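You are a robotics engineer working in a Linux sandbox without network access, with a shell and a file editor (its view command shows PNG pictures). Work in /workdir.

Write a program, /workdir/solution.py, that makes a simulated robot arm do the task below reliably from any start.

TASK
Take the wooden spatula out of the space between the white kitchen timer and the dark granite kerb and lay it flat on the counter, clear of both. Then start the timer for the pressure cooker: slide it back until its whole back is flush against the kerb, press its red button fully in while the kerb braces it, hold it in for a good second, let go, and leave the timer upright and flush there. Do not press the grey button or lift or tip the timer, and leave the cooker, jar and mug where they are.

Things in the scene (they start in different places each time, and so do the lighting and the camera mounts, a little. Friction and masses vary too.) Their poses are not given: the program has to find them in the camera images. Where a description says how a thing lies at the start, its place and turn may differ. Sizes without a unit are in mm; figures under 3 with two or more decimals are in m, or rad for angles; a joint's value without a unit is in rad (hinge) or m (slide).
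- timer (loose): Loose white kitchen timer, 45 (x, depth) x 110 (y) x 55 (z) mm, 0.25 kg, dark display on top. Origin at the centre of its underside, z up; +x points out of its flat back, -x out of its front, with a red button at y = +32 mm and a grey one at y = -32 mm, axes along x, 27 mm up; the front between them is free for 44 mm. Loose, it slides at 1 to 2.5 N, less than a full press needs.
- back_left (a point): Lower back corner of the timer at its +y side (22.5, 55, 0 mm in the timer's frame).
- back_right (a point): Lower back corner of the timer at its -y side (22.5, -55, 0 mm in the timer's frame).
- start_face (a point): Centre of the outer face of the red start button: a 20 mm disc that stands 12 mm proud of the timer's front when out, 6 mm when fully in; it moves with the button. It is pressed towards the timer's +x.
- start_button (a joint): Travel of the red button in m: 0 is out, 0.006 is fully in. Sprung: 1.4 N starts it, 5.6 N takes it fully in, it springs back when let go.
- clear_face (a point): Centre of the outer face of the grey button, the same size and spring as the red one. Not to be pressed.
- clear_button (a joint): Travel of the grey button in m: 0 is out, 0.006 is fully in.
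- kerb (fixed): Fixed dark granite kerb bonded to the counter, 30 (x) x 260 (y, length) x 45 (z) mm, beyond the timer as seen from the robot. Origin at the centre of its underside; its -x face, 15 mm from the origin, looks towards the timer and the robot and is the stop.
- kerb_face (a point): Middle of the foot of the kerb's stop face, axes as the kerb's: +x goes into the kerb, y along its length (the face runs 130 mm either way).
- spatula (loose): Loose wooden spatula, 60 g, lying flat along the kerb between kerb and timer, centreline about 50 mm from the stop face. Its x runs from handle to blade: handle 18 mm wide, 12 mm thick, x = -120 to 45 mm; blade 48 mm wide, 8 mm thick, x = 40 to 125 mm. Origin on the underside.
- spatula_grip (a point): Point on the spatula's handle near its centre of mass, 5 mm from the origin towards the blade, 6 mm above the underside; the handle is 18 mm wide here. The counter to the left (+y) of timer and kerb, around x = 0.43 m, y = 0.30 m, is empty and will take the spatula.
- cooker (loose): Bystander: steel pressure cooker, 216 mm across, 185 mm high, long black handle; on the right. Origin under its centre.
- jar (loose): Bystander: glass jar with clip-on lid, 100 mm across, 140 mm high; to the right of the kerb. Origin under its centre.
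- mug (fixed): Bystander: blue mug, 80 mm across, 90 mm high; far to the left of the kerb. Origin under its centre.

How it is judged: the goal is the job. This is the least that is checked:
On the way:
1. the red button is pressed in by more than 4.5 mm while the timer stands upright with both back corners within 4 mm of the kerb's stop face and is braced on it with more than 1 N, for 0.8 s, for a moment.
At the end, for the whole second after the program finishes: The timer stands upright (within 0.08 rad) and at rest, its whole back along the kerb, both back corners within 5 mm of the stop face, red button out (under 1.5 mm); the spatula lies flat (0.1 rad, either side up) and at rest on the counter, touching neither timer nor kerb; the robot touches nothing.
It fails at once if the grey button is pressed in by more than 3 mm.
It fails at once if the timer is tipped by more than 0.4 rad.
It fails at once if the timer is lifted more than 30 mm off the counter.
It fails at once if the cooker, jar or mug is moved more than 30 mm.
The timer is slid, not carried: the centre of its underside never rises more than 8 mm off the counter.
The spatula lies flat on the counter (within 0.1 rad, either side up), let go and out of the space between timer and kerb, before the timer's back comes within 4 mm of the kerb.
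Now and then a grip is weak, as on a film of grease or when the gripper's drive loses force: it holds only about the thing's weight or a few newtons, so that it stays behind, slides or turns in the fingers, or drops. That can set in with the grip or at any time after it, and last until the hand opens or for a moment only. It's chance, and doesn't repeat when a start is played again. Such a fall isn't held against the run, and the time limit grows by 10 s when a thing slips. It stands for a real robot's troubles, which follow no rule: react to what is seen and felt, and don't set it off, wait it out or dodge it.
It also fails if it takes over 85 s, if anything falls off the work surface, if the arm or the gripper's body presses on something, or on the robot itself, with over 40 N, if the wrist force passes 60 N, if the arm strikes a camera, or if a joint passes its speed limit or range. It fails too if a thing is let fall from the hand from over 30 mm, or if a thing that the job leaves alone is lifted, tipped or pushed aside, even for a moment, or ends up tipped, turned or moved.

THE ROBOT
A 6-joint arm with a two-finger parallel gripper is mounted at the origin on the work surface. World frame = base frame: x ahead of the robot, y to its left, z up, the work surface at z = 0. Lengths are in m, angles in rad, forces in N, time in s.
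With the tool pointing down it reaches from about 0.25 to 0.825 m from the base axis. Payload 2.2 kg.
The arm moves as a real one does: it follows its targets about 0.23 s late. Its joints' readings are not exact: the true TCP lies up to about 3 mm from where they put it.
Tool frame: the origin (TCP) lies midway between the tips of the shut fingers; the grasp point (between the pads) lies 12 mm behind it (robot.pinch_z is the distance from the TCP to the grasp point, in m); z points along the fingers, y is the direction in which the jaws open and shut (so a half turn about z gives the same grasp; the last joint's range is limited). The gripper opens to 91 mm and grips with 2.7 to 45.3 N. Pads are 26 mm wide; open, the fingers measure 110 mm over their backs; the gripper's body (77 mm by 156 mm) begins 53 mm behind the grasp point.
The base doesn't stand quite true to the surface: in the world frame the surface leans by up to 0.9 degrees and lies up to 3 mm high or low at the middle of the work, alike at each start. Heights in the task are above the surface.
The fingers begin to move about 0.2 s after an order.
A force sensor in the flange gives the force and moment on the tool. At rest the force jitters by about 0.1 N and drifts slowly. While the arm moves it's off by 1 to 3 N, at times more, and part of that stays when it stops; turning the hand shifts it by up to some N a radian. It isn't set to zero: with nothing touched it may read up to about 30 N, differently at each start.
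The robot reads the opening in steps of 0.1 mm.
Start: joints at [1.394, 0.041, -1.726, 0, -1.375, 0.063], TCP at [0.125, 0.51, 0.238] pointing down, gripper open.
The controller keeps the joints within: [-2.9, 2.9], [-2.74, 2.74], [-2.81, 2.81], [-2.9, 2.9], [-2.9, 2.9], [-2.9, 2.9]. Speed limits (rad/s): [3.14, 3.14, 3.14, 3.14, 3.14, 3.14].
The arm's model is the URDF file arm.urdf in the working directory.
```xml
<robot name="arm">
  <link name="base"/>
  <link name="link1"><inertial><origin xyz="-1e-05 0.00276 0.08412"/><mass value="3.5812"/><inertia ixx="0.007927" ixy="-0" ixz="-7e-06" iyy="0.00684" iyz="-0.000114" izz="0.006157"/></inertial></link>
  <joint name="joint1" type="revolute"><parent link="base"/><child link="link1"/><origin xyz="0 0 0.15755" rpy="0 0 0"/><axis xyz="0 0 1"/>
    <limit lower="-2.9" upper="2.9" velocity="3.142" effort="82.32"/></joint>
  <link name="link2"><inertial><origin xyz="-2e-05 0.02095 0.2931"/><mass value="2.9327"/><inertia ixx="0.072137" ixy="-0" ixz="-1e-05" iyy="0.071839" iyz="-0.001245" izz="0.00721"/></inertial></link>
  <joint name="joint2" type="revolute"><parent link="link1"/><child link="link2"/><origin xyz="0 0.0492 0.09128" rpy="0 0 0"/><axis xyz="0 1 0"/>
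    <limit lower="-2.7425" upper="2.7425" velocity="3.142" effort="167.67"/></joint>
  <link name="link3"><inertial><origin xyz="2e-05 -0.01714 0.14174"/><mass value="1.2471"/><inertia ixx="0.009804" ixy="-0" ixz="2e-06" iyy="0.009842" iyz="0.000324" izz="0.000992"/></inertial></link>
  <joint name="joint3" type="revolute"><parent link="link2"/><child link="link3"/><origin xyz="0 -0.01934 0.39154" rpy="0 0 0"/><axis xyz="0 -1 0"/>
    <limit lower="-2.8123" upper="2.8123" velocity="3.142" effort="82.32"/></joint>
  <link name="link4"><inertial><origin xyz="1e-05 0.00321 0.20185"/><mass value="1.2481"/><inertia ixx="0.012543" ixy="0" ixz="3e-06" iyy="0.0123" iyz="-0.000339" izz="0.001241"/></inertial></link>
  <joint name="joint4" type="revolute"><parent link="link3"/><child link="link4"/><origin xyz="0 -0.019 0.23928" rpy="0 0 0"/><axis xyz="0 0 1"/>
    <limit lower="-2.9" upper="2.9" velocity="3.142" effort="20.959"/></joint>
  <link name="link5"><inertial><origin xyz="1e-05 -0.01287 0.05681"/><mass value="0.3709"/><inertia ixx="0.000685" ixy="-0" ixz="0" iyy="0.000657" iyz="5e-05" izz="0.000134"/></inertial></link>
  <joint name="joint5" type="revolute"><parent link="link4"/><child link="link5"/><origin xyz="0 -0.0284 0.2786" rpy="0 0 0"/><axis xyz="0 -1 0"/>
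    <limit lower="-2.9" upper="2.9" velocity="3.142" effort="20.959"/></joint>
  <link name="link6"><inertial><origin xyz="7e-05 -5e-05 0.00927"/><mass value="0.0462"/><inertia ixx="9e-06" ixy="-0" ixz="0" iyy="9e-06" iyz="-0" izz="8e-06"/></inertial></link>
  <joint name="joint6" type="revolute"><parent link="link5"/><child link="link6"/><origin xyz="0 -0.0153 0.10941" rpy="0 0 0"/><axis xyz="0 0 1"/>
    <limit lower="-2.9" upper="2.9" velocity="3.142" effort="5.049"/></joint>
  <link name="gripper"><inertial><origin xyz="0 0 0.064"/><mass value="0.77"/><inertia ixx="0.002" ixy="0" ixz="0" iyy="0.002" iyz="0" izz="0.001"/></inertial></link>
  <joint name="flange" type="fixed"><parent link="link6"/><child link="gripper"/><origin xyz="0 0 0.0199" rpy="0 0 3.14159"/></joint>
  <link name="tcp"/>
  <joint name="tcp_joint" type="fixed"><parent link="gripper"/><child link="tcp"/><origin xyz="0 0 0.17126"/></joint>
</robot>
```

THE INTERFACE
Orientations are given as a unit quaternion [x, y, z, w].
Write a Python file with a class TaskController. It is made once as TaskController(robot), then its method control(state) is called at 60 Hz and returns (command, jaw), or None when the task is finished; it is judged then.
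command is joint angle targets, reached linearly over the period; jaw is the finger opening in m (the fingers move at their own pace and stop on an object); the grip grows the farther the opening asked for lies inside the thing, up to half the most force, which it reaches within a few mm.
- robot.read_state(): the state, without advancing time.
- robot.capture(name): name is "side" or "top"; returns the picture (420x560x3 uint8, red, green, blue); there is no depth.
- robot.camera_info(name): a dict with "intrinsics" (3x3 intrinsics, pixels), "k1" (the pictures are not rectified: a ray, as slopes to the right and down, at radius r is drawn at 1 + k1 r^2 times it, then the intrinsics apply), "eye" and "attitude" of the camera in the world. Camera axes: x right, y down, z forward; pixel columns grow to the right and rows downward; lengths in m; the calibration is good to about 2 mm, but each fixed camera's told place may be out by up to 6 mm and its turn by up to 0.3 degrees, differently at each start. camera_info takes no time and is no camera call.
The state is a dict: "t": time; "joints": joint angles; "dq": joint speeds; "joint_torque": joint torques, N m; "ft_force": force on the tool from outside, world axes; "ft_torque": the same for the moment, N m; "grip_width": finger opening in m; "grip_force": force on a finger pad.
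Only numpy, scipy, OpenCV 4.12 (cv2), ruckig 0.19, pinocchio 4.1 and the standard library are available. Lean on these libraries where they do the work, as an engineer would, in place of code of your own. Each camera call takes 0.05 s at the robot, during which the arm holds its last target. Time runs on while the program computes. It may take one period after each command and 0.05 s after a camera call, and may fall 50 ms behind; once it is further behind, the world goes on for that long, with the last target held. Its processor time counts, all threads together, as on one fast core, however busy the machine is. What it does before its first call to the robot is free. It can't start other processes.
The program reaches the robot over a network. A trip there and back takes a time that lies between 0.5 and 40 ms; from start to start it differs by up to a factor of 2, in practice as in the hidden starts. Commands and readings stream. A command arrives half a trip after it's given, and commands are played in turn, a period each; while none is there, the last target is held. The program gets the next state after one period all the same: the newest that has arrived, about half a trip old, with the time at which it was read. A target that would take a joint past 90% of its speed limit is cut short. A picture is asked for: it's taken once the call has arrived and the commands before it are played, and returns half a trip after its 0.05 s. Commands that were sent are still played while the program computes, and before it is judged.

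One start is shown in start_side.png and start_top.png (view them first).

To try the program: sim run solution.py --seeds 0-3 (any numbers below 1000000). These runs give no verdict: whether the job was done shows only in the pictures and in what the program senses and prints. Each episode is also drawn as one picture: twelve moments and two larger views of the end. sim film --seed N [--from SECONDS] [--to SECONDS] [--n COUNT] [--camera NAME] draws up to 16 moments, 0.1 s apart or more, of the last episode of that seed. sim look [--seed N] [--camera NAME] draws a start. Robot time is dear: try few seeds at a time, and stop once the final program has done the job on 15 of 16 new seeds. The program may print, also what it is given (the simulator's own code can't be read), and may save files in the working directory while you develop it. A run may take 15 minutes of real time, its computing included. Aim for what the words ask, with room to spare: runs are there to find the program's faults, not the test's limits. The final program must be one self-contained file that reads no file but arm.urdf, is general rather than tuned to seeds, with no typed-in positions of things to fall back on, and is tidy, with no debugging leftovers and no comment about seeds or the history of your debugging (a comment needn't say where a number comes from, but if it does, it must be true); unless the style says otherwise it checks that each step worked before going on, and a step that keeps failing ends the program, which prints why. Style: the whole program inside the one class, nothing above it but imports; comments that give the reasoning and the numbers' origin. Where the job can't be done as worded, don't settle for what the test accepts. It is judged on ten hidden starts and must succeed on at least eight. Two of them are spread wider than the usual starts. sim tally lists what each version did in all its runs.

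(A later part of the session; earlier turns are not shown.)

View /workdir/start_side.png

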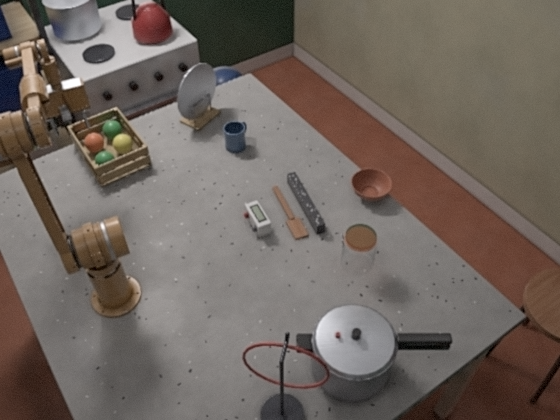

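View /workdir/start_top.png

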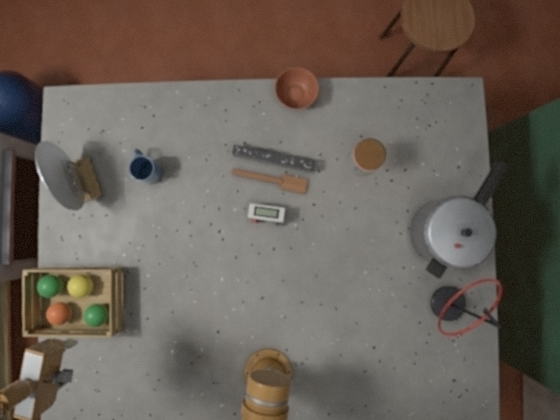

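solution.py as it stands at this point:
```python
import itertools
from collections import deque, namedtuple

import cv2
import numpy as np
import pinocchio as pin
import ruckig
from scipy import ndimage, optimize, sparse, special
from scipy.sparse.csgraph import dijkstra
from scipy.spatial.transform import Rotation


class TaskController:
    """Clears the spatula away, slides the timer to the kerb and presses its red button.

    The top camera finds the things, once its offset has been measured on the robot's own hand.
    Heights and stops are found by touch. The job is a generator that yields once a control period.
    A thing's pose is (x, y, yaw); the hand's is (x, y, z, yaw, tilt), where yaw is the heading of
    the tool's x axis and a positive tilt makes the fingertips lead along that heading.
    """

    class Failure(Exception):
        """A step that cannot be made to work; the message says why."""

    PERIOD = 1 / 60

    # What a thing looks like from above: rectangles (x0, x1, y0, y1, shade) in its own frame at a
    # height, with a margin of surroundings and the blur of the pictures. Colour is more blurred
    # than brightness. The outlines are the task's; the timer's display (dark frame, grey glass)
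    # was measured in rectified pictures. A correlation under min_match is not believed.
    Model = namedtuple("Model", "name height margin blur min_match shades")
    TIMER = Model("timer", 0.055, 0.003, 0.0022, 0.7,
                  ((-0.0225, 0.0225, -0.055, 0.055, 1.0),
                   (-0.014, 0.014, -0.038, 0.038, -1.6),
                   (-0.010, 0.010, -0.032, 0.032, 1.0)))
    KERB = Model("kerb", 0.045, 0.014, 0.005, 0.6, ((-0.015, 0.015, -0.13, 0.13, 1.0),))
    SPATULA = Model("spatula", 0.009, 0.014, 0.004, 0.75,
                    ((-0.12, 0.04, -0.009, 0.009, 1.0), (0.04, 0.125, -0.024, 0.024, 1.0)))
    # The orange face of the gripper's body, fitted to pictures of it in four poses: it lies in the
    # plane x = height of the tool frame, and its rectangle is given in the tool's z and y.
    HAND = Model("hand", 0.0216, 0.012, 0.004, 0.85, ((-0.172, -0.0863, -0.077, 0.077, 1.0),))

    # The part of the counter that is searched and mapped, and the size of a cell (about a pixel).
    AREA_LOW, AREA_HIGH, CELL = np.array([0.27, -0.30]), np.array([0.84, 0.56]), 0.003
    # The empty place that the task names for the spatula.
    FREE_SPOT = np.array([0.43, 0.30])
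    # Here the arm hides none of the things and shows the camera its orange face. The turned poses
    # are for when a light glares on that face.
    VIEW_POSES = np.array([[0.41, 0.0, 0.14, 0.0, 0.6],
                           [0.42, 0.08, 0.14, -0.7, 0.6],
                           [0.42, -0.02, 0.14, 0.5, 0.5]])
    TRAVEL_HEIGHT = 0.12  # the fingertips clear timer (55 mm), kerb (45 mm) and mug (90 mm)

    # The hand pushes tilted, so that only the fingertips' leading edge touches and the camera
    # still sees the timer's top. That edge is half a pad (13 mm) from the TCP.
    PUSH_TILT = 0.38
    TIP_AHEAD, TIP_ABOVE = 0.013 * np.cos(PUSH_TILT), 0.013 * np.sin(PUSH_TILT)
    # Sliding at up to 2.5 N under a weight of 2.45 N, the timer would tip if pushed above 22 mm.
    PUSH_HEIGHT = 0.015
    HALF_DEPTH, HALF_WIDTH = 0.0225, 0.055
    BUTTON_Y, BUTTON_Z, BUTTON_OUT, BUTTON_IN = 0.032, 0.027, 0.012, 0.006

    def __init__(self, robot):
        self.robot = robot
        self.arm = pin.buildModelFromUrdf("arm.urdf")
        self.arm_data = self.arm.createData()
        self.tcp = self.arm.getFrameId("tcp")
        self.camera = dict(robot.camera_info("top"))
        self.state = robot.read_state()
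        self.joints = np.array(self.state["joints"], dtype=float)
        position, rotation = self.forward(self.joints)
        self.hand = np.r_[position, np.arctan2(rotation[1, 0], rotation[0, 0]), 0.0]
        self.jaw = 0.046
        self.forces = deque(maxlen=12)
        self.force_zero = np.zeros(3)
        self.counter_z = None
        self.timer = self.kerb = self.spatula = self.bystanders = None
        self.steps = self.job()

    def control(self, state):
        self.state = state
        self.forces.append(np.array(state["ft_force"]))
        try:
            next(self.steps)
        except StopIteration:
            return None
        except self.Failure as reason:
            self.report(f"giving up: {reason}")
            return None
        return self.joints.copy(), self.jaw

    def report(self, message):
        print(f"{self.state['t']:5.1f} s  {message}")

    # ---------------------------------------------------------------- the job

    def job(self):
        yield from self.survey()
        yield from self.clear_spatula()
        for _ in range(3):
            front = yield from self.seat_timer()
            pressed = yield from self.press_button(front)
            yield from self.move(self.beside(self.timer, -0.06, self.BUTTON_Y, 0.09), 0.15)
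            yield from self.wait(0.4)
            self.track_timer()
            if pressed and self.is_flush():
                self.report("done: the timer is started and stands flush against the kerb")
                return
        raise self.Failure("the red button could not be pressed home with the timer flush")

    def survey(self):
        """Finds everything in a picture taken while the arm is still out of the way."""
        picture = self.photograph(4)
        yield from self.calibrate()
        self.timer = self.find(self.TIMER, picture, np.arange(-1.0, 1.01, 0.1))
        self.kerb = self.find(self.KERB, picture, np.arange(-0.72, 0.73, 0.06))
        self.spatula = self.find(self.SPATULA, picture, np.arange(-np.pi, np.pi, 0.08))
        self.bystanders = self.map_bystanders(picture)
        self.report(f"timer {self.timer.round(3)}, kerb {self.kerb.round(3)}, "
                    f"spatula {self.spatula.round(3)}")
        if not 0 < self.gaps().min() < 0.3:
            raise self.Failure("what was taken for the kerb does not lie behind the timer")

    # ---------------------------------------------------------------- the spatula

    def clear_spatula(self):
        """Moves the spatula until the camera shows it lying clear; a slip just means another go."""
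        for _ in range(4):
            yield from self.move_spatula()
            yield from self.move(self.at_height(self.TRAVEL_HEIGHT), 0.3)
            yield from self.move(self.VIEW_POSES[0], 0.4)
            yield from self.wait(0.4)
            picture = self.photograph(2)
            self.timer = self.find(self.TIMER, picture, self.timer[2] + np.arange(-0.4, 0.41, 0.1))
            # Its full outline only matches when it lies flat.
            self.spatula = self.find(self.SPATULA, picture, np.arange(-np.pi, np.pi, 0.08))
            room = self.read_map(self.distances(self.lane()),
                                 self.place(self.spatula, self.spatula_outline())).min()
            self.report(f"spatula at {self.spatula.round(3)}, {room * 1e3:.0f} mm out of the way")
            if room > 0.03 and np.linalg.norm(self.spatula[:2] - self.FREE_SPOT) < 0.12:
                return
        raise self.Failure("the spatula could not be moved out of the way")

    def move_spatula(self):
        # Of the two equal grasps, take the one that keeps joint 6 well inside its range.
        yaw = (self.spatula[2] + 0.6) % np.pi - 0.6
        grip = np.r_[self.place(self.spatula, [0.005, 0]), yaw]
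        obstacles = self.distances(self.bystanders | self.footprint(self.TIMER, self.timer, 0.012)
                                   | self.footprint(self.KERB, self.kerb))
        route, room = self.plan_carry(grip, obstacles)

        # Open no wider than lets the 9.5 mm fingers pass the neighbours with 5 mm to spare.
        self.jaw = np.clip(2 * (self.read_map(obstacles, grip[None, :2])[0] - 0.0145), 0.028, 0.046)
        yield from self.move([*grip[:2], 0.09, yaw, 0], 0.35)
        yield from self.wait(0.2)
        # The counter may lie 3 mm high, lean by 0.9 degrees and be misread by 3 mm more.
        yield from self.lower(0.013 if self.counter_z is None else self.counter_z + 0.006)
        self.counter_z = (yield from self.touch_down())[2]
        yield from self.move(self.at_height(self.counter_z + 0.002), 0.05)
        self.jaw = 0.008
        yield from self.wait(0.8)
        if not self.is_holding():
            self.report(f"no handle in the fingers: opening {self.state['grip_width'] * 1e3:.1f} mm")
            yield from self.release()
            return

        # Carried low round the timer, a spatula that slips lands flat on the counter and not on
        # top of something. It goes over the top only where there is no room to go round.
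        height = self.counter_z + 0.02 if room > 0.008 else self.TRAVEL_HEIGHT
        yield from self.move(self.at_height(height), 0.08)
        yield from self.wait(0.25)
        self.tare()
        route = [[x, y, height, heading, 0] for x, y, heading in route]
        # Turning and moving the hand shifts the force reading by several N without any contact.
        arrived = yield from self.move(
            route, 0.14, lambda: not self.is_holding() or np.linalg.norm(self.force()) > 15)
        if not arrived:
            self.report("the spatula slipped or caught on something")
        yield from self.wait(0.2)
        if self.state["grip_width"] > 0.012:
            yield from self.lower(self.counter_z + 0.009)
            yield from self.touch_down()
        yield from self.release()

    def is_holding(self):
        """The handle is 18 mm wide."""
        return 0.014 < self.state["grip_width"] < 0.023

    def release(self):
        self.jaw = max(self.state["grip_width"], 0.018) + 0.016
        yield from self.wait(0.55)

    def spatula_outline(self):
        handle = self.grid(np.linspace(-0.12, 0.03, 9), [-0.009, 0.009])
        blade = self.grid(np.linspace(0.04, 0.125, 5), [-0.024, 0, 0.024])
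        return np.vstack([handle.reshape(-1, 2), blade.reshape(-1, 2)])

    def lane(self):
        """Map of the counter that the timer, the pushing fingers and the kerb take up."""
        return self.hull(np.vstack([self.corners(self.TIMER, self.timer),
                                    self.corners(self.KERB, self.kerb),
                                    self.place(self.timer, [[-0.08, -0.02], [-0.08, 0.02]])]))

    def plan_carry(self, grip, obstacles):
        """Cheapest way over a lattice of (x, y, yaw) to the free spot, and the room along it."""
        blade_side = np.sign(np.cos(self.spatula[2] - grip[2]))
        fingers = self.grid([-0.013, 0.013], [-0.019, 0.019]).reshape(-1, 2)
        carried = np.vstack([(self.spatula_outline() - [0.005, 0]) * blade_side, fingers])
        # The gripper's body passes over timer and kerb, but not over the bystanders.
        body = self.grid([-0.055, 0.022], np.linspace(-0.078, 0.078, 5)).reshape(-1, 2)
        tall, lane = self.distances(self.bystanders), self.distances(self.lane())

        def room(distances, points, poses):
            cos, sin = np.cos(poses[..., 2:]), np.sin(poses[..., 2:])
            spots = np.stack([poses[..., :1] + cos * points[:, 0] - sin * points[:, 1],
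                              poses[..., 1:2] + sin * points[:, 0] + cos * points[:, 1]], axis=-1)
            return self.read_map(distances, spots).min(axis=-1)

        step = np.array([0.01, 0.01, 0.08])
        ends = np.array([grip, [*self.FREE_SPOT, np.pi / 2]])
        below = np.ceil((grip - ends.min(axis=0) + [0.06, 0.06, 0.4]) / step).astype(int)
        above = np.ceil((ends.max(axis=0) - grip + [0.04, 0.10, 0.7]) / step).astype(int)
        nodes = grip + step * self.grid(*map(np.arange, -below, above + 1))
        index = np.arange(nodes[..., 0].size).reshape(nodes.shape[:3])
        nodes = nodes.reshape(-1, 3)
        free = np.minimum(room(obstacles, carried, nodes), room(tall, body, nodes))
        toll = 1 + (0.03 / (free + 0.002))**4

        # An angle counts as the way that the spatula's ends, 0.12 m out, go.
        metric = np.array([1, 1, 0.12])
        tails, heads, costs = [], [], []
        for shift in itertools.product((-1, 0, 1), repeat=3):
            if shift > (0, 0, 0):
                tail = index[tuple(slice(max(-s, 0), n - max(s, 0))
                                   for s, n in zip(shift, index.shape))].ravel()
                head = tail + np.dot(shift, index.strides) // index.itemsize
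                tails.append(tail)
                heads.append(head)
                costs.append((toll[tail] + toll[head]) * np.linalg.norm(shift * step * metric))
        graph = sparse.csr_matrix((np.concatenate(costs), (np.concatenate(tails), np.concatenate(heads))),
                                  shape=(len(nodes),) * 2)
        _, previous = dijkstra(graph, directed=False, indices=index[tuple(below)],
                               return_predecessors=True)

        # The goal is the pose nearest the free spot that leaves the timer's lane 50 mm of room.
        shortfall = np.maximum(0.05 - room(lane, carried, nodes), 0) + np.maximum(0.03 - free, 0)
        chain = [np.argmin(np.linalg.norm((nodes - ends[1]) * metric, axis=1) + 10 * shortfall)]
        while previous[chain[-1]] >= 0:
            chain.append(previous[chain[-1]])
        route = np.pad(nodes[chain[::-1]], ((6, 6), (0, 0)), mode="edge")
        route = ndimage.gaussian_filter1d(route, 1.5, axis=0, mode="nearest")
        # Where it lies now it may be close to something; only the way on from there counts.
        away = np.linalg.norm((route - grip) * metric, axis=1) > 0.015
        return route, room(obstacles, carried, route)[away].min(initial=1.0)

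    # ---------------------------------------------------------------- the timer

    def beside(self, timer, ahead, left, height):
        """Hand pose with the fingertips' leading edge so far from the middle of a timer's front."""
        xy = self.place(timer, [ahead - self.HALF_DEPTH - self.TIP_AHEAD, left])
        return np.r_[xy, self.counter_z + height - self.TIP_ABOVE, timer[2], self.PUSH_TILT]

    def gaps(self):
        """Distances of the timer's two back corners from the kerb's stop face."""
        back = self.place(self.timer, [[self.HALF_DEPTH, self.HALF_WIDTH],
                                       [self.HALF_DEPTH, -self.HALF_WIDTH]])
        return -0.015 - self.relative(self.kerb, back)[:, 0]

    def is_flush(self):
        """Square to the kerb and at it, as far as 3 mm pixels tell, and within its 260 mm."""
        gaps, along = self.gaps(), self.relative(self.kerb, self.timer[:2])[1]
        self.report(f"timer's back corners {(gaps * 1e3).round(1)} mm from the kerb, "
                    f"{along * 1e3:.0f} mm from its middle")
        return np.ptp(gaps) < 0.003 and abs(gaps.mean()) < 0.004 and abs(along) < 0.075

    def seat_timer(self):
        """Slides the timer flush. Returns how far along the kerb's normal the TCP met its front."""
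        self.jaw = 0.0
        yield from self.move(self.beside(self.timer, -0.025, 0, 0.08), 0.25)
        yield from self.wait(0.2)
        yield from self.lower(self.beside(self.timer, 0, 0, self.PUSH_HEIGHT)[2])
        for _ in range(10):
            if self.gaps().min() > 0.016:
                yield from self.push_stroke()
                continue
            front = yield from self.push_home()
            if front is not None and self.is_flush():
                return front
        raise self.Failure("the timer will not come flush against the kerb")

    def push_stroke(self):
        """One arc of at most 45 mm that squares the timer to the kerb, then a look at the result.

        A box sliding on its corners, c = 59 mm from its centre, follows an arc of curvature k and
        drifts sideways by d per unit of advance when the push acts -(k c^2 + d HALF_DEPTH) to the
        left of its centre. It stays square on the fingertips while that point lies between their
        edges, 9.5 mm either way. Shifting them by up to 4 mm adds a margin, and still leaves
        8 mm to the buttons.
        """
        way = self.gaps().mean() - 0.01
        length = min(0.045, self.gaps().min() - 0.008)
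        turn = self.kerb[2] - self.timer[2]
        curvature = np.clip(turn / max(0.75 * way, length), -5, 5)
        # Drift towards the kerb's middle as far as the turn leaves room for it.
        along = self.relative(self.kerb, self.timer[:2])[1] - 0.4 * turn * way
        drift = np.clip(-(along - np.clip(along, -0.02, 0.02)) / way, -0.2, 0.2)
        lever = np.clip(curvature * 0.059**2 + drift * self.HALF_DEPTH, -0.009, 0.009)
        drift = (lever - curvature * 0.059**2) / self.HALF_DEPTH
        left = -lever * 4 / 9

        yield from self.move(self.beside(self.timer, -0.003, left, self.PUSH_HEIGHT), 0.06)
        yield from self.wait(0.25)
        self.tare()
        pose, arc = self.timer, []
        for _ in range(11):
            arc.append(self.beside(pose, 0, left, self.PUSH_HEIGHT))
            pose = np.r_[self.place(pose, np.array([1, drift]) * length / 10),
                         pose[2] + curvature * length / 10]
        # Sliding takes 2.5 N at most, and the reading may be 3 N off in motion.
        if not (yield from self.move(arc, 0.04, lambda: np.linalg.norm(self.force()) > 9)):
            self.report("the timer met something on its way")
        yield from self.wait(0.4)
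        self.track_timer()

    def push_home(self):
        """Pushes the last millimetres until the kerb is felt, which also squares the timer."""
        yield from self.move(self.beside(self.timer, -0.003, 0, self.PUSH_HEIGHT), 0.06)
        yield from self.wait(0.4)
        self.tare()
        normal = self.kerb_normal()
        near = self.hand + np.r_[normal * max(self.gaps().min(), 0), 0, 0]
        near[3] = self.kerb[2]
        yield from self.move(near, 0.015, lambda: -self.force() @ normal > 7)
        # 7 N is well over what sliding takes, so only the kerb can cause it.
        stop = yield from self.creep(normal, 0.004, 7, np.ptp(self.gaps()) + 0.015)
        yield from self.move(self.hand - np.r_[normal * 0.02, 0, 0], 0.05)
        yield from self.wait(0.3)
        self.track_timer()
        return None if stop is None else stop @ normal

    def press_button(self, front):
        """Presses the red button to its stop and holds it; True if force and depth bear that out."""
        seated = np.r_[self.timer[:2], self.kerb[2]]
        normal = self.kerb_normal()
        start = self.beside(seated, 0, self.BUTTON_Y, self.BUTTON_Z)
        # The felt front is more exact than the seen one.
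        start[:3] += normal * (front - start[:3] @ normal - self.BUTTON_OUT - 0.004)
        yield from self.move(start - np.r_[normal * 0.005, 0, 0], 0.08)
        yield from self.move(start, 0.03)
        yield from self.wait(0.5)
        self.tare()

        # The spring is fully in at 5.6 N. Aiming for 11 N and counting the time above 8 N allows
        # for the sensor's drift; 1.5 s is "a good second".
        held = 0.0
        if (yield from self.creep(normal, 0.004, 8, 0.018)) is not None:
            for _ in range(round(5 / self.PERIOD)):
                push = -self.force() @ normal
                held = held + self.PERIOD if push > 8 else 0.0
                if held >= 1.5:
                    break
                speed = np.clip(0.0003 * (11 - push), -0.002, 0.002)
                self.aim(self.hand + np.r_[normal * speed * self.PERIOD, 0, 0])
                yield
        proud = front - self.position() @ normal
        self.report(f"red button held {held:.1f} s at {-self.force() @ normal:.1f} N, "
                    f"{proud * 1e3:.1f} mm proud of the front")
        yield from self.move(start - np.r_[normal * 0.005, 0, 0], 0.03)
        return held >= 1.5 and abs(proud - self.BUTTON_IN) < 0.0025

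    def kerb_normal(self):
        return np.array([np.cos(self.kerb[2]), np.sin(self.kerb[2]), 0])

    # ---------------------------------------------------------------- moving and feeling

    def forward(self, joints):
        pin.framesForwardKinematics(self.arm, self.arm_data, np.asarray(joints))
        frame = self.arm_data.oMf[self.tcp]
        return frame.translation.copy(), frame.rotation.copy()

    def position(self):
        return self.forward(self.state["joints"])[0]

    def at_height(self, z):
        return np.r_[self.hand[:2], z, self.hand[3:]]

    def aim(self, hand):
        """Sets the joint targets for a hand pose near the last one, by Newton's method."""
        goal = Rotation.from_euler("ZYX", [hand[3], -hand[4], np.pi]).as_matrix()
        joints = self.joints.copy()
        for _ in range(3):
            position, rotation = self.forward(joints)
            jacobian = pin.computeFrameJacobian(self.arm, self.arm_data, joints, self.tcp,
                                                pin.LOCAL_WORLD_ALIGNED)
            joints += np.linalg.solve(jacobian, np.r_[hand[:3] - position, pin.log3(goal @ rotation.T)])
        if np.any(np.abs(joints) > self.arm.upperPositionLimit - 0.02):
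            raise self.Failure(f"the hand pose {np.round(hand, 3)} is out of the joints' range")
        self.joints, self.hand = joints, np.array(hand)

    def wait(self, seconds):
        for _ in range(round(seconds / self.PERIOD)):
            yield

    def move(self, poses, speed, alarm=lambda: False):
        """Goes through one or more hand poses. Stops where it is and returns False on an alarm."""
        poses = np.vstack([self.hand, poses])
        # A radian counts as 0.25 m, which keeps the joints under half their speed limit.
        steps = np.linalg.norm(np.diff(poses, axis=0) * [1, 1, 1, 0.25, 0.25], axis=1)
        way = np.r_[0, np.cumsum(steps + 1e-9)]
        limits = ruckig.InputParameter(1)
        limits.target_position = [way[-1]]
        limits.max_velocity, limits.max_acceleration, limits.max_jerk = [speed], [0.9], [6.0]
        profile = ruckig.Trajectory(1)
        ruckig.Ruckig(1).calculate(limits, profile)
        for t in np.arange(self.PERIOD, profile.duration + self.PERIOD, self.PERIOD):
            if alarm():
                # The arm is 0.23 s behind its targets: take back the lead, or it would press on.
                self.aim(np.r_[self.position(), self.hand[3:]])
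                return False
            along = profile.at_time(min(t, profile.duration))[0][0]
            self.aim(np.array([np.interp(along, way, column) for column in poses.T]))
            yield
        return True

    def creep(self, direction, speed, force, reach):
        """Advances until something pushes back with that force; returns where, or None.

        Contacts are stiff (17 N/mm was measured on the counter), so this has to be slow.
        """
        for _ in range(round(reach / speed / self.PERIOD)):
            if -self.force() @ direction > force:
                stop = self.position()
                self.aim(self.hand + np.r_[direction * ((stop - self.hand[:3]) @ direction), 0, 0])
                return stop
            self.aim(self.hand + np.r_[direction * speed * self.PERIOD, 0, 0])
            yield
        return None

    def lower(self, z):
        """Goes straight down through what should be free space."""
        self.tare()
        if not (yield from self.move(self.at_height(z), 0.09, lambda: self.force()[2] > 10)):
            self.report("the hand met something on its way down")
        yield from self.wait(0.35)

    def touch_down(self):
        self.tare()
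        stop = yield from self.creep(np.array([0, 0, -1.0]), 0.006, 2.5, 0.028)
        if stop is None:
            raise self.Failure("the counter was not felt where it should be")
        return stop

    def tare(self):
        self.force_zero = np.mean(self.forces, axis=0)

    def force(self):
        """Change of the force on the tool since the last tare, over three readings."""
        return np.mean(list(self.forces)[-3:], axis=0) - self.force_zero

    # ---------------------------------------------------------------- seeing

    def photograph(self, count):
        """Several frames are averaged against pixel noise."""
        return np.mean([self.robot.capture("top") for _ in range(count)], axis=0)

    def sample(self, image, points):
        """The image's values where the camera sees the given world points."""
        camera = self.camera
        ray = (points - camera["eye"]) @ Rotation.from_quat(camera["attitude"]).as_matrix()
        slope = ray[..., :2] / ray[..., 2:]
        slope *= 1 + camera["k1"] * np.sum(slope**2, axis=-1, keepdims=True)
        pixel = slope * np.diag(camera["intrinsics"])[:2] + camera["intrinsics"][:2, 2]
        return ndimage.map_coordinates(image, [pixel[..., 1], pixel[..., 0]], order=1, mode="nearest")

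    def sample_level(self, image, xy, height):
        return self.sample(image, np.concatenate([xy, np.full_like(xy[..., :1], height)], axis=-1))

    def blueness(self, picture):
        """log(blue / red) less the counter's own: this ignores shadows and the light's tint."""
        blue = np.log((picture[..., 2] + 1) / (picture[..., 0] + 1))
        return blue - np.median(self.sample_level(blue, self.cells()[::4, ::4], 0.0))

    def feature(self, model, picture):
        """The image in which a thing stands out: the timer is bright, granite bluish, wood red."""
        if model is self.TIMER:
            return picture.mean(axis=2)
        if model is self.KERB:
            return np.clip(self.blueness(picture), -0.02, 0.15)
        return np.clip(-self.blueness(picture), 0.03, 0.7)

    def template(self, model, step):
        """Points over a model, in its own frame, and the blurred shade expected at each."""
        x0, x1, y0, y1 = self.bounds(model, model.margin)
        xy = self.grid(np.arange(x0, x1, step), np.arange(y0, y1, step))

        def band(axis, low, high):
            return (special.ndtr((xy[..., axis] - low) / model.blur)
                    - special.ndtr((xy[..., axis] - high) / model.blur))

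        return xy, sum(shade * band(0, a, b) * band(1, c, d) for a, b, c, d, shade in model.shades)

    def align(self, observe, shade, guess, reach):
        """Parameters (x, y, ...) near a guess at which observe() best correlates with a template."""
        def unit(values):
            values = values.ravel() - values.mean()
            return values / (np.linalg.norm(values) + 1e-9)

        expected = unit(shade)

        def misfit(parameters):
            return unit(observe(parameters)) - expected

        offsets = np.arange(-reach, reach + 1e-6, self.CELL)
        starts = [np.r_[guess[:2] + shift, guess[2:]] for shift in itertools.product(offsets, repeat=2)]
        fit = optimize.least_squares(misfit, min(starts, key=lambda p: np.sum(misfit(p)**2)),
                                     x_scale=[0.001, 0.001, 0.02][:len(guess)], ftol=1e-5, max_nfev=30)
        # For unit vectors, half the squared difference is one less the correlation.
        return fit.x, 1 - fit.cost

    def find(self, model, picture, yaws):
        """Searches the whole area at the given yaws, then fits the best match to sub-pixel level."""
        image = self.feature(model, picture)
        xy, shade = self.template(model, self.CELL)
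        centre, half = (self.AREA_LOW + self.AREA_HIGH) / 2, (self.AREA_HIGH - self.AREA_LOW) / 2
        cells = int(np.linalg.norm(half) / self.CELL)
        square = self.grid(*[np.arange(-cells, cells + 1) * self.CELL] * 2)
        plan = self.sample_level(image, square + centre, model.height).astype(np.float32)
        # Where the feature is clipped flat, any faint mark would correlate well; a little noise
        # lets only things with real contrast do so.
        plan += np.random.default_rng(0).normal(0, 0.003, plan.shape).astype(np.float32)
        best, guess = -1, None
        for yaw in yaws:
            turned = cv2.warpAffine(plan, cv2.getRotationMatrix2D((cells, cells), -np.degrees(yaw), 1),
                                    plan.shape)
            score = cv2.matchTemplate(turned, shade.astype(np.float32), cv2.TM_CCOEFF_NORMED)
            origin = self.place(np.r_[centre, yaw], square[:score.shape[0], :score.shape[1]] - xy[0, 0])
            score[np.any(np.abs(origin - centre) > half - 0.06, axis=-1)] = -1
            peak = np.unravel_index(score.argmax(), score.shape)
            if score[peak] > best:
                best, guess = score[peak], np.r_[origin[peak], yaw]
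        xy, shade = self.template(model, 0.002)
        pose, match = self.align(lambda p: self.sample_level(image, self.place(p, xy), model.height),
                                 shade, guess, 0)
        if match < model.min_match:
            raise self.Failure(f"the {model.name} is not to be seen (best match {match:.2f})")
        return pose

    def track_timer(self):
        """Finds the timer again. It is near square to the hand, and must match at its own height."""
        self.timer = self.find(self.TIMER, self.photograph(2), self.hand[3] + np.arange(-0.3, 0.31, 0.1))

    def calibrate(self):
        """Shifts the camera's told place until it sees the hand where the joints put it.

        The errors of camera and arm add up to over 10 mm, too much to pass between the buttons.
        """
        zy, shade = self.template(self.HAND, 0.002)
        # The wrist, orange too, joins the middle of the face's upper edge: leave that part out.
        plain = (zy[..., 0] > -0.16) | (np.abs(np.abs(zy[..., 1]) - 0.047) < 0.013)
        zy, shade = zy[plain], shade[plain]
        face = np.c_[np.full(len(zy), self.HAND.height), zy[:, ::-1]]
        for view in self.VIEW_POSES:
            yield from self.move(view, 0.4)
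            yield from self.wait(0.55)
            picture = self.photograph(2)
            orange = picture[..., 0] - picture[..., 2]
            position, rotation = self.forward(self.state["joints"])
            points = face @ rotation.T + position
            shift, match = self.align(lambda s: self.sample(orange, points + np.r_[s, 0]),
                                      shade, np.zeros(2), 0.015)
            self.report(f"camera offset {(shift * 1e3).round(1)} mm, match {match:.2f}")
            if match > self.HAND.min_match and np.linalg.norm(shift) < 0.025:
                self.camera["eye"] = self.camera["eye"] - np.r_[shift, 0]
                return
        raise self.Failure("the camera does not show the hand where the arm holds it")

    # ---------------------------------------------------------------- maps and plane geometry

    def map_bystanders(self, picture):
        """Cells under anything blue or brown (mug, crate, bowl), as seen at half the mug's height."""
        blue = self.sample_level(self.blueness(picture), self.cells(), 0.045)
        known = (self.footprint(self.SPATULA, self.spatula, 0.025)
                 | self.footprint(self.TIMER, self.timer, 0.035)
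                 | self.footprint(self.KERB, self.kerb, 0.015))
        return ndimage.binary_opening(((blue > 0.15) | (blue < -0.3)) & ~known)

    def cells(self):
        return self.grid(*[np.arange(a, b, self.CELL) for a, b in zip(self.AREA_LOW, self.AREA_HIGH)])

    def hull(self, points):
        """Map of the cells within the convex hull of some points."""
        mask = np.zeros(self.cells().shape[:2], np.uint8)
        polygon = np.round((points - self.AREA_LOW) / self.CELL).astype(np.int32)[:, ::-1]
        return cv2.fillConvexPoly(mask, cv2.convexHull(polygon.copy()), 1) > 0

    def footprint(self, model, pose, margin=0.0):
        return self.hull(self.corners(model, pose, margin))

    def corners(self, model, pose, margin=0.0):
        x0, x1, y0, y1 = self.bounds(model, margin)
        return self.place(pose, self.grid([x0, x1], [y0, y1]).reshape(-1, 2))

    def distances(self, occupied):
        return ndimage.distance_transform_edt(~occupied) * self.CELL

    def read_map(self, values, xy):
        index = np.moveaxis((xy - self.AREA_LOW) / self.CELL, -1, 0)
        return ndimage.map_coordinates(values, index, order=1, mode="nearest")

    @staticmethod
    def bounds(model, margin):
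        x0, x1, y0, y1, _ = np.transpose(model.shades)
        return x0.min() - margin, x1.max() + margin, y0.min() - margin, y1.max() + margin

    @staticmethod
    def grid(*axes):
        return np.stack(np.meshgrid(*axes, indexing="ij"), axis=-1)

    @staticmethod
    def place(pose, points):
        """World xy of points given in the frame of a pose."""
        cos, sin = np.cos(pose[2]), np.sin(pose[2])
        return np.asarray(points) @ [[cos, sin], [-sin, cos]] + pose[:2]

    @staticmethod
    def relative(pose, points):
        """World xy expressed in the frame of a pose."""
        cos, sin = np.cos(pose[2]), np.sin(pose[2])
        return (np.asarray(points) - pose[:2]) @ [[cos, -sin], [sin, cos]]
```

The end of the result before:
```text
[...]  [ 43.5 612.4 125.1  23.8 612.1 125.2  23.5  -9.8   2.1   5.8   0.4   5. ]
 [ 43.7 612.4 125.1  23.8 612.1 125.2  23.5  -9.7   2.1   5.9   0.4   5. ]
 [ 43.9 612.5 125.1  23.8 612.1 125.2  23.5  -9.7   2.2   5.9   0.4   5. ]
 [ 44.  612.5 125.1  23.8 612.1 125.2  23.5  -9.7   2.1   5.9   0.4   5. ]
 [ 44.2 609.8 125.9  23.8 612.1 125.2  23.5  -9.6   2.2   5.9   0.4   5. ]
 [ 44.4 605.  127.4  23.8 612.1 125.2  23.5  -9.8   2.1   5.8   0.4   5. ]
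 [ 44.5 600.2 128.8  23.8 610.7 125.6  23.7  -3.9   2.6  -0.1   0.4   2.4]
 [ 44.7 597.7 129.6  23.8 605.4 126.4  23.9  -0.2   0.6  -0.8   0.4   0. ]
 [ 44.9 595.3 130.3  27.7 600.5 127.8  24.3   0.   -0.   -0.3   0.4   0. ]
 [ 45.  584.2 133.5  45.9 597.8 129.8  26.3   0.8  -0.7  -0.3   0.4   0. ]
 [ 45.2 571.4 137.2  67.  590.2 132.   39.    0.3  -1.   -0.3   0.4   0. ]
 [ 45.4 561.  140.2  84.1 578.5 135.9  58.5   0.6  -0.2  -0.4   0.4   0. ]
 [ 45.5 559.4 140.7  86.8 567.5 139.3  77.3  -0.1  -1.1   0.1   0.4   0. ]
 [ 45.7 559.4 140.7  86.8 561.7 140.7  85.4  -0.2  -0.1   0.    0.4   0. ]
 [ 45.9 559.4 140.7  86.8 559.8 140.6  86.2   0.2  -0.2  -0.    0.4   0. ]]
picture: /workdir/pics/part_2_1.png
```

```bash
cd /workdir; python - <<'E'
s=open('solution.py').read()
def rep(a,b,n=1):
    global s
    assert s.count(a)==n,(a,s.count(a)); s=s.replace(a,b)
rep('''    # Sliding at up to 2.5 N under a weight of 2.45 N, the timer would tip if pushed above 22 mm.
    PUSH_HEIGHT = 0.015
''','''    # Sliding at up to 2.5 N under a weight of 2.45 N, the timer could tip if pushed above 22 mm.
    # Just under that, the fingertips' trailing edge keeps 10 mm above the counter.
    PUSH_HEIGHT = 0.02
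''')
rep('''    # The hand pushes tilted,''','''    # A joint that reverses sticks for a moment, which throws the TCP some 4 mm off its line after a
    # brisk start. Moves near the counter therefore start gently (m/s^2).
    BRISK, GENTLE = 0.9, 0.12

    # The hand pushes tilted,''')
rep('''    def move(self, poses, speed, alarm=lambda: False):''','''    def move(self, poses, speed, acceleration=BRISK, alarm=lambda: False):''')
rep('''limits.max_velocity, limits.max_acceleration, limits.max_jerk = [speed], [0.9], [6.0]''',
'''limits.max_velocity, limits.max_acceleration = [speed], [acceleration]
        limits.max_jerk = [7 * acceleration]''')
rep('''0.09, lambda: self.force()[2] > 10''','''0.09, alarm=lambda: self.force()[2] > 10''')
rep('''        arrived = yield from self.move(
            route, 0.14, lambda: not self.is_holding() or np.linalg.norm(self.force()) > 15)''',
'''        arrived = yield from self.move(
            route, 0.14, self.GENTLE, lambda: not self.is_holding() or self.is_blocked(15))''')
rep("room > 0.008 else","room > 0.01 else")
rep("self.move(self.at_height(height), 0.08)","self.move(self.at_height(height), 0.08, self.GENTLE)")
rep("self.move(self.at_height(self.counter_z + 0.002), 0.05)","self.move(self.at_height(self.counter_z + 0.002), 0.05)")
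rep('''            yield from self.move(self.at_height(self.TRAVEL_HEIGHT), 0.3)
''','''            yield from self.move(self.at_height(self.hand[2] + 0.012), 0.05, self.GENTLE)
            yield from self.move(self.at_height(self.TRAVEL_HEIGHT), 0.3)
''')
rep('''        yield from self.move(self.beside(self.timer, -0.003, left, self.PUSH_HEIGHT), 0.06)
        yield from self.wait(0.25)
        self.tare()
''','''        yield from self.line_up(left)
''')
rep('''        yield from self.move(self.beside(self.timer, -0.003, 0, self.PUSH_HEIGHT), 0.06)
        yield from self.wait(0.4)
        self.tare()
''','''        yield from self.line_up(0)
''')
rep('''    def push_stroke(self):''','''    def line_up(self, left):
        """Brings the fingertips square to the timer's front, 3 mm short of it."""
        self.tare()
        yield from self.move(self.beside(self.timer, -0.003, left, self.PUSH_HEIGHT), 0.03,
                             self.GENTLE, lambda: self.is_blocked(9))
        yield from self.wait(0.3)
        self.tare()

    def push_stroke(self):''')
rep("self.move(arc, 0.04, lambda: np.linalg.norm(self.force()) > 9)","self.move(arc, 0.04, self.GENTLE, lambda: self.is_blocked(9))")
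rep("self.move(near, 0.015, lambda: -self.force() @ normal > 7)","self.move(near, 0.015, self.GENTLE, lambda: self.is_blocked(7))")
rep("self.move(self.hand - np.r_[normal * 0.02, 0, 0], 0.05)","self.move(self.hand - np.r_[normal * 0.02, 0, 0], 0.05, self.GENTLE)")
rep("self.move(start - np.r_[normal * 0.005, 0, 0], 0.08)","self.move(start - np.r_[normal * 0.005, 0, 0], 0.08, self.GENTLE)")
rep("self.move(start, 0.03)","self.move(start, 0.03, self.GENTLE)")
rep('''    def force(self):''','''    def is_blocked(self, limit):
        return np.linalg.norm(self.force()) > limit

    def force(self):''')
open('solution.py','w').write(s)
E
python -c "
import pickle,numpy as np
np.set_printoptions(suppress=True,precision=1,linewidth=150,threshold=100000)
L=pickle.load(open('data/r_669156.pkl','rb'))['log']
print(L[(L[:,0]>5)&(L[:,0]<21)][::10])"
cat solution.py tail.py > dev.py; sim run dev.py --seeds 1-4
```

```text
[[  5.  508.1  43.1 115.9 461.1  22.3 122.5  13.    2.3 -11.6  46.    0. ]
 [  5.2 537.1  55.8 108.8 490.1  33.2 115.8   9.9   2.9 -14.9  46.    0. ]
 [  5.3 566.1  68.6 101.7 519.4  46.1 108.6  10.9   5.7 -14.2  46.    0. ]
 [  5.5 592.9  80.4  95.1 548.7  58.3 101.2   9.1   6.6 -13.5  46.    0. ]
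 [  5.7 609.1  87.5  91.1 576.8  70.4  93.9   8.4   8.7 -14.6  46.    0. ]
 [  5.8 613.5  89.4  90.  597.6  79.8  87.9   8.    8.7 -15.7  46.    0. ]
 [  6.  613.6  89.4  90.  607.7  84.7  86.    6.8   9.9 -16.   46.    0. ]
 [  6.2 613.6  89.4  89.4 611.9  87.6  88.6  -0.9  -0.2   0.   46.    0. ]
 [  6.3 613.6  89.4  78.5 613.1  88.8  89.4  -0.9  -0.3  -0.2  46.    0. ]
 [  6.5 613.6  89.4  63.5 613.6  89.3  84.6  -1.7  -0.3  -0.1  46.    0. ]
 [  6.7 613.6  89.4  48.5 617.3  90.2  73.9   0.1  -0.1   0.6  46.    0. ]
 [  6.8 613.6  89.4  33.5 615.1  89.7  56.9  -0.1  -0.6   0.1  46.    0. ]
 [  7.  613.6  89.4  18.8 614.1  89.6  41.   -0.5  -0.3   0.4  46.    0. ]
 [  7.2 613.6  89.4  13.  613.8  89.5  25.9  -0.7   0.6   0.9  46.    0. ]
 [  7.3 613.6  89.4  13.  613.3  89.4  15.8  -0.2  -0.3  -0.3  46.    0. ]
 [  7.5 613.6  89.4  13.  613.7  89.5  13.8  -0.5  -0.   -0.2  46.    0. ]
 [  7.7 613.6  89.4  12.3 613.7  89.5  13.4   0.2   0.1   0.   46.    0. ]
 [  7.8 613.6  89.4  11.3 613.7  89.5  12.8   0.3   0.1  -0.   46.    0. ]
 [  8.  613.6  89.4  10.3 613.6  89.5  11.8  -0.2  -0.3   0.1  46.    0. ]
 [  8.2 613.6  89.4   9.3 613.6  89.4  10.8  -0.1  -0.    0.3  46.    0. ]
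 [  8.3 613.6  89.4   8.3 613.6  89.4   9.8  -0.3  -0.5   0.6  46.    0. ]
 [  8.5 613.6  89.4   7.3 613.6  89.5   8.8  -0.1  -0.1   0.3  46.    0. ]
 [  8.7 613.6  89.4   6.3 613.6  89.5   7.8  -0.2  -0.5  -0.1  46.    0. ]
 [  8.8 613.6  89.4   5.3 613.6  89.4   6.8  -0.1  -0.1  -0.   46.    0. ]
 [  9.  613.6  89.4   4.3 613.6  89.5   5.8  -0.2  -0.5   0.4  46.    0. ]
 [  9.2 613.6  89.4   3.3 613.6  89.4   4.8  -0.1  -0.2   0.3  46.    0. ]
 [  9.3 613.6  89.4   2.3 613.6  89.4   3.8   0.   -0.2   0.3  46.    0. ]
 [  9.5 613.6  89.4   1.3 613.6  89.4   2.8  -0.   -0.2  -0.   46.    0. ]
 [  9.7 613.6  89.4   0.3 613.6  89.5   1.7   0.   -0.7   0.3  46.    0. ]
 [  9.8 613.6  89.4   2.7 613.6  89.5   1.6  -2.   -0.6   6.4  45.9   3.3]
 [ 10.  613.6  89.4   3.6 613.6  89.5   1.6  -2.1  -0.5   6.8  45.9   3.3]
 [ 10.2 613.6  89.4   3.6 613.6  89.5   1.6  -2.1  -0.5   6.8  45.9   3.3]
 [ 10.3 613.6  89.4   3.6 613.8  89.2   1.6   0.7  -0.8   3.4  33.1   1.7]
 [ 10.5 613.6  89.4   3.6 613.7  89.2   1.6   0.6  -0.8   3.5  17.8  23.3]
 [ 10.7 613.6  89.4   3.6 613.3  89.2   1.7   0.4  -0.7  -0.3  17.8  22.6]
 [ 10.8 613.6  89.4   4.2 613.2  89.1   2.4  -0.2  -0.4  -0.5  17.8  22.6]
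 [ 11.  613.6  89.4  14.2 613.2  89.2   3.4  -0.   -0.2  -1.   17.8  22.6]
 [ 11.2 613.6  89.4  21.5 612.1  88.9   8.8  -0.9   0.   -1.3  17.8  22.6]
 [ 11.3 613.6  89.4  21.6 610.9  88.7  16.3  -0.5  -0.3  -1.   17.8  22.6]
 [ 11.5 613.6  89.5  21.6 611.2  88.7  19.1   0.1   0.3  -0.6  17.8  22.6]
 [ 11.7 613.6  96.2  21.6 612.7  89.   20.7  -0.1  -0.1   0.8  17.8  22.6]
 [ 11.8 613.3 114.1  21.6 613.5  92.8  21.9  -0.4  -0.8   0.5  17.8  22.6]
 [ 12.  611.7 131.2  21.6 614.5 106.8  24.6  -0.1  -0.6   0.3  17.8  22.6]
 [ 12.2 608.5 144.9  21.6 613.2 123.8  23.6  -0.4   0.2  -0.1  17.8  22.6]
 [ 12.3 605.4 158.2  21.6 610.  138.6  22.1  -1.4   0.8   0.7  17.8  22.6]
 [ 12.5 603.9 173.7  21.6 606.8 152.1  21.9  -2.9   1.5   0.6  17.8  22.6]
 [ 12.7 603.4 191.2  21.6 604.7 166.7  21.8  -3.3   0.2   0.8  17.8  22.6]
 [ 12.8 602.2 205.5  21.6 603.9 183.2  21.7  -4.2   0.5   0.7  17.8  22.6]
 [ 13.  599.2 214.   21.6 602.9 198.8  21.6  -4.   -0.5   0.8  17.8  22.6]
 [ 13.2 594.5 217.9  21.6 600.5 209.8  21.5  -4.9   0.    1.   17.8  22.6]
 [ 13.3 589.1 220.2  21.6 598.1 216.7  21.5  -5.8  -0.3   0.5  17.8  22.6]
 [ 13.5 583.4 223.4  21.6 594.8 220.7  22.   -7.3   0.1   0.7  17.8  22.6]
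 [ 13.7 577.  229.8  21.6 588.5 223.3  21.9  -7.8  -0.8   0.5  17.8  22.6]
 [ 13.8 568.5 241.2  21.6 582.6 228.4  22.   -9.3  -1.8   0.8  17.8  22.6]
 [ 14.  555.  257.4  21.6 575.  237.6  22.   -9.9  -2.    2.1  17.8  22.6]
 [ 14.2 539.4 273.8  21.6 562.4 251.1  21.6  -9.7  -1.3   0.6  17.8  22.6]
 [ 14.3 524.5 290.2  21.6 546.9 266.8  21.7  -9.9  -2.    0.7  17.8  22.6]
 [ 14.5 510.6 308.4  21.6 531.6 283.   21.8 -10.   -2.3   1.2  17.8  22.6]
 [ 14.7 498.4 323.5  21.6 517.4 300.3  21.7 -10.5  -2.8   0.3  17.8  22.6]
 [ 14.8 486.9 335.5  21.6 504.4 316.6  21.7 -10.5  -1.8   0.8  17.8  22.6]
 [ 15.  476.2 345.1  21.6 492.3 330.   21.6 -10.2  -2.1   0.4  17.8  22.6]
 [ 15.2 465.8 352.3  21.6 481.2 340.8  21.7  -9.7  -1.    0.6  17.8  22.6]
 [ 15.3 455.7 356.6  21.6 470.6 349.1  21.7  -9.2  -1.   -0.2  17.8  22.6]
 [ 15.5 446.2 358.2  21.6 460.4 354.8  21.7  -7.7  -0.9   0.8  17.8  22.6]
 [ 15.7 437.6 357.3  21.6 450.5 357.7  21.7  -5.6  -0.7   0.2  17.8  22.6]
 [ 15.8 430.  353.4  21.6 441.5 358.   21.7  -5.8   0.4   0.7  17.8  22.6]
 [ 16.  423.1 346.5  21.6 433.5 355.5  21.7  -5.5   0.8   0.9  17.8  22.6]
 [ 16.2 417.  337.7  21.6 426.3 350.2  21.8  -4.    0.8   0.6  17.8  22.6]
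 [ 16.3 413.8 330.3  21.6 418.9 343.4  21.8  -3.1   0.2   0.7  17.8  22.6]
 [ 16.5 413.6 329.4  21.6 413.4 336.7  21.8  -2.8   1.1   0.6  17.8  22.6]
 [ 16.7 413.6 329.4  21.6 412.5 332.4  21.8  -2.7   1.1   0.8  17.8  22.6]
 [ 16.8 413.6 329.4  17.6 413.1 330.5  21.6   0.7   0.    0.   17.8  22.6]
 [ 17.  413.6 329.4  10.8 414.1 330.3  21.1   0.5  -0.6   0.2  17.8  22.6]
 [ 17.2 413.6 329.4  10.6 414.4 330.2  16.1   0.5   0.2   0.6  17.8  22.6]
 [ 17.3 413.6 329.4  10.6 413.8 329.6  12.    0.3  -0.4  -0.1  17.8  22.6]
 [ 17.5 413.6 329.4  10.1 413.7 329.5  11.   -0.   -0.1  -0.   17.8  22.6]
 [ 17.7 413.6 329.4   9.1 413.7 329.5  10.5  -0.2   0.   -0.1  17.8  22.6]
 [ 17.8 413.6 329.4   8.1 413.8 329.6   9.7  -0.1   0.4   0.2  17.8  22.6]
 [ 18.  413.6 329.4   7.1 413.9 329.7   8.8  -0.1   0.4   0.5  17.8  22.6]
 [ 18.2 413.6 329.4   6.1 413.3 329.1   7.3   0.    0.2   0.1  17.8  22.6]
 [ 18.3 413.6 329.4   5.1 413.4 329.3   6.4   0.1  -0.1   0.4  17.8  22.6]
 [ 18.5 413.6 329.4   4.1 413.6 329.4   5.5   0.1   0.1   0.5  17.8  22.6]
 [ 18.7 413.6 329.4   3.1 413.7 329.5   4.6  -0.    0.3   0.2  17.8  22.6]
 [ 18.8 413.6 329.4   2.1 413.8 329.6   3.7  -0.1   0.5   0.2  17.8  22.6]
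 [ 19.  413.6 329.4   1.1 413.5 329.3   2.5  -0.2  -0.2  -0.1  17.8  22.6]
 [ 19.2 413.6 329.4   1.6 413.3 329.2   1.6  -1.2  -0.5   5.7  17.8  23.5]
 [ 19.3 413.6 329.4   1.6 413.3 329.2   1.6  -1.6  -0.7   8.   17.8  23.8]
 [ 19.5 413.6 329.4   1.6 414.2 329.6   1.7   3.7  -0.1   4.8  30.5   2. ]
 [ 19.7 413.6 329.4   1.6 414.1 329.7   1.6   3.2   1.5   6.2  33.9   2.1]
 [ 19.8 413.6 329.4   6.2 414.2 329.7   1.6   3.8   1.1   4.9  34.    2. ]
 [ 20.  413.6 329.4  32.4 413.4 329.1   1.7   2.4   1.4   2.7  34.    0. ]
 [ 20.2 413.6 329.4  75.1 409.4 325.4  15.2   0.1  -0.9  -0.1  34.    0. ]
 [ 20.3 413.6 329.4 109.1 409.7 325.7  50.    0.3   0.4  -0.5  34.    0. ]
 [ 20.5 413.6 329.4 119.8 410.8 326.7  87.1  -1.    0.1   0.6  34.    0. ]
 [ 20.7 413.6 328.8 120.  411.7 327.6 109.1   0.4  -0.2   0.2  34.    0. ]
 [ 20.8 413.5 318.3 120.7 412.5 328.4 116.6  -0.3   0.    0.6  34.    0. ]]
seed 1: ran (51.5 s, 1.43 s of it while the program computed)
  peaks (forces smoothed over 0.04 s; joint_speed as a share of its limit): {'wrist_N': 11.22, 'joint_speed': 0.65}
  printed:
      3.2 s  camera offset [-4.9  7.7] mm, match 0.98
      3.2 s  timer [ 0.516 -0.028  0.229], kerb [0.69  0.025 0.277], spatula [ 0.631 -0.017 -1.3  ]
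     10.2 s    creep [ 0.6324 -0.0221  0.002 ]
     19.4 s    creep [0.4323 0.2976 0.0017]
     23.9 s  spatula at [ 0.428  0.298 -1.525], 134 mm out of the way
     30.3 s    gaps [97.  99.2] turn 0.020 along -5 tcp [-35.   -0.8] match 0.93
     33.4 s    gaps [53.4 53.2] turn -0.002 along -5 tcp [-34.4  -0.7] match 0.92
     36.5 s    gaps [9.2 8.2] turn -0.009 along -4 tcp [-34.3  -0.6] match 0.88
     39.8 s    creep [0.6222 0.0013 0.0169]
     41.1 s    gaps [-0.3  0.6] turn 0.008 along -3 tcp [-53.7  -2. ] match 0.90
     41.1 s  timer's back corners [-0.3  0.6] mm from the kerb, -3 mm from its middle
     46.6 s    creep [0.6078 0.0318 0.0238]
     48.1 s  red button held 1.5 s at 9.7 N, 5.5 mm proud of the front
     50.0 s    gaps [-0.2  0.7] turn 0.008 along -2 tcp [-94.1  31. ] match 0.91
     50.0 s  timer's back corners [-0.2  0.7] mm from the kerb, -2 mm from its middle
     50.0 s  done: the timer is started and stands flush against the kerb
    data/r_689805.pkl
seed 2: ran (53.03 s, 1.36 s of it while the program computed)
  peaks (forces smoothed over 0.04 s; joint_speed as a share of its limit): {'wrist_N': 12.03, 'joint_speed': 0.56}
  printed:
      3.2 s  camera offset [4.1 1.6] mm, match 0.98
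      3.2 s  timer [ 0.496  0.042 -0.47 ], kerb [ 0.659 -0.011 -0.238], spatula [ 0.596  0.01  -1.852]
      9.7 s    creep [0.595  0.0055 0.002 ]
     20.5 s    creep [0.4246 0.2956 0.0017]
     25.0 s  spatula at [ 0.424  0.298 -1.525], 75 mm out of the way
     31.9 s    gaps [82.9 95.3] turn 0.113 along 5 tcp [-35.2  -3.9] match 0.92
     35.1 s    gaps [42.5 44.7] turn 0.020 along 2 tcp [-35.2  -3.8] match 0.92
     37.9 s    gaps [9.  8.1] turn -0.008 along 2 tcp [-35.   -0.5] match 0.91
     41.5 s    creep [0.5915 0.0078 0.017 ]
     42.7 s    gaps [-1.8 -1.5] turn 0.003 along 2 tcp [-54.3  -0.1] match 0.89
     42.7 s  timer's back corners [-1.8 -1.5] mm from the kerb, 2 mm from its middle
     48.2 s    creep [0.5934 0.04   0.0238]
     49.7 s  red button held 1.5 s at 9.7 N, 5.7 mm proud of the front
     51.6 s    gaps [-2.  -1.3] turn 0.006 along 0 tcp [-94.3  33. ] match 0.90
     51.6 s  timer's back corners [-2.  -1.3] mm from the kerb, 0 mm from its middle
     51.6 s  done: the timer is started and stands flush against the kerb
    data/r_659378.pkl
seed 3: ran (52.05 s, 1.27 s of it while the program computed)
  peaks (forces smoothed over 0.04 s; joint_speed as a share of its limit): {'wrist_N': 12.63, 'joint_speed': 0.61}
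  printed:
      3.2 s  camera offset [-0.8 -2.3] mm, match 0.98
      3.2 s  timer [ 0.502  0.016 -0.119], kerb [0.69  0.031 0.057], spatula [ 6.270e-01  1.000e-03 -1.521e+00]
      9.9 s    creep [ 0.627  -0.0044  0.0019]
     19.2 s    creep [0.4268 0.2954 0.0017]
     23.7 s  spatula at [ 0.426  0.297 -1.594], 105 mm out of the way
     30.2 s    gaps [101.5 111.2] turn 0.088 along -10 tcp [-34.7  -2.6] match 0.93
     33.4 s    gaps [60.2 62.1] turn 0.017 along -12 tcp [-34.8  -2.2] match 0.92
     36.5 s    gaps [16.7 15.6] turn -0.010 along -11 tcp [-34.7  -0.7] match 0.92
     40.4 s    creep [0.6199 0.0148 0.017 ]
     41.7 s    gaps [-0.4 -0.2] turn 0.002 along -12 tcp [-53.7  -0. ] match 0.90
     41.7 s  timer's back corners [-0.4 -0.2] mm from the kerb, -12 mm from its middle
     47.2 s    creep [0.6124 0.0463 0.0237]
     48.7 s  red button held 1.5 s at 10.0 N, 5.6 mm proud of the front
     50.6 s    gaps [-0.5 -0.1] turn 0.004 along -13 tcp [-94.3  32.7] match 0.90
     50.6 s  timer's back corners [-0.5 -0.1] mm from the kerb, -13 mm from its middle
     50.6 s  done: the timer is started and stands flush against the kerb
    data/r_690261.pkl
seed 4: ran (54.05 s, 1.89 s of it while the program computed)
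  peaks (forces smoothed over 0.04 s; joint_speed as a share of its limit): {'wrist_N': 11.87, 'joint_speed': 0.58}
  printed:
      3.2 s  camera offset [-3.8  1.4] mm, match 0.98
      3.2 s  timer [ 0.539 -0.018 -0.426], kerb [ 0.705 -0.053 -0.257], spatula [ 0.645 -0.038 -1.831]
     10.3 s    creep [ 0.6435 -0.0428  0.002 ]
     20.4 s    creep [0.4334 0.297  0.0017]
     24.9 s  spatula at [ 0.433  0.299 -1.582], 140 mm out of the way
     31.7 s    gaps [85.4 93.9] turn 0.077 along -15 tcp [-32.7  -2.9] match 0.91
     34.9 s    gaps [45.7 47.5] turn 0.017 along -17 tcp [-32.4  -1.8] match 0.89
     37.9 s    gaps [11.7 11.6] turn -0.001 along -18 tcp [-32.    0.5] match 0.88
     42.6 s    creep [ 0.6358 -0.0533  0.0169]
     43.9 s    gaps [-1.8 -2.4] turn -0.006 along -19 tcp [-51.2   1.3] match 0.86
     43.9 s  timer's back corners [-1.8 -2.4] mm from the kerb, -19 mm from its middle
     49.2 s    creep [ 0.6378 -0.0218  0.0238]
     50.7 s  red button held 1.5 s at 9.7 N, 6.0 mm proud of the front
     52.6 s    gaps [-1.9 -2.3] turn -0.003 along -21 tcp [-94.3  33. ] match 0.87
     52.6 s  timer's back corners [-1.9 -2.3] mm from the kerb, -21 mm from its middle
     52.6 s  done: the timer is started and stands flush against the kerb
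    data/r_705052.pkl
seed 1 drawn, picture: /workdir/pics/film_12_1.png
seed 2 drawn, picture: /workdir/pics/film_12_2.png
seed 3 drawn, picture: /workdir/pics/film_12_3.png
seed 4 drawn, picture: /workdir/pics/film_12_4.png
4 run
```

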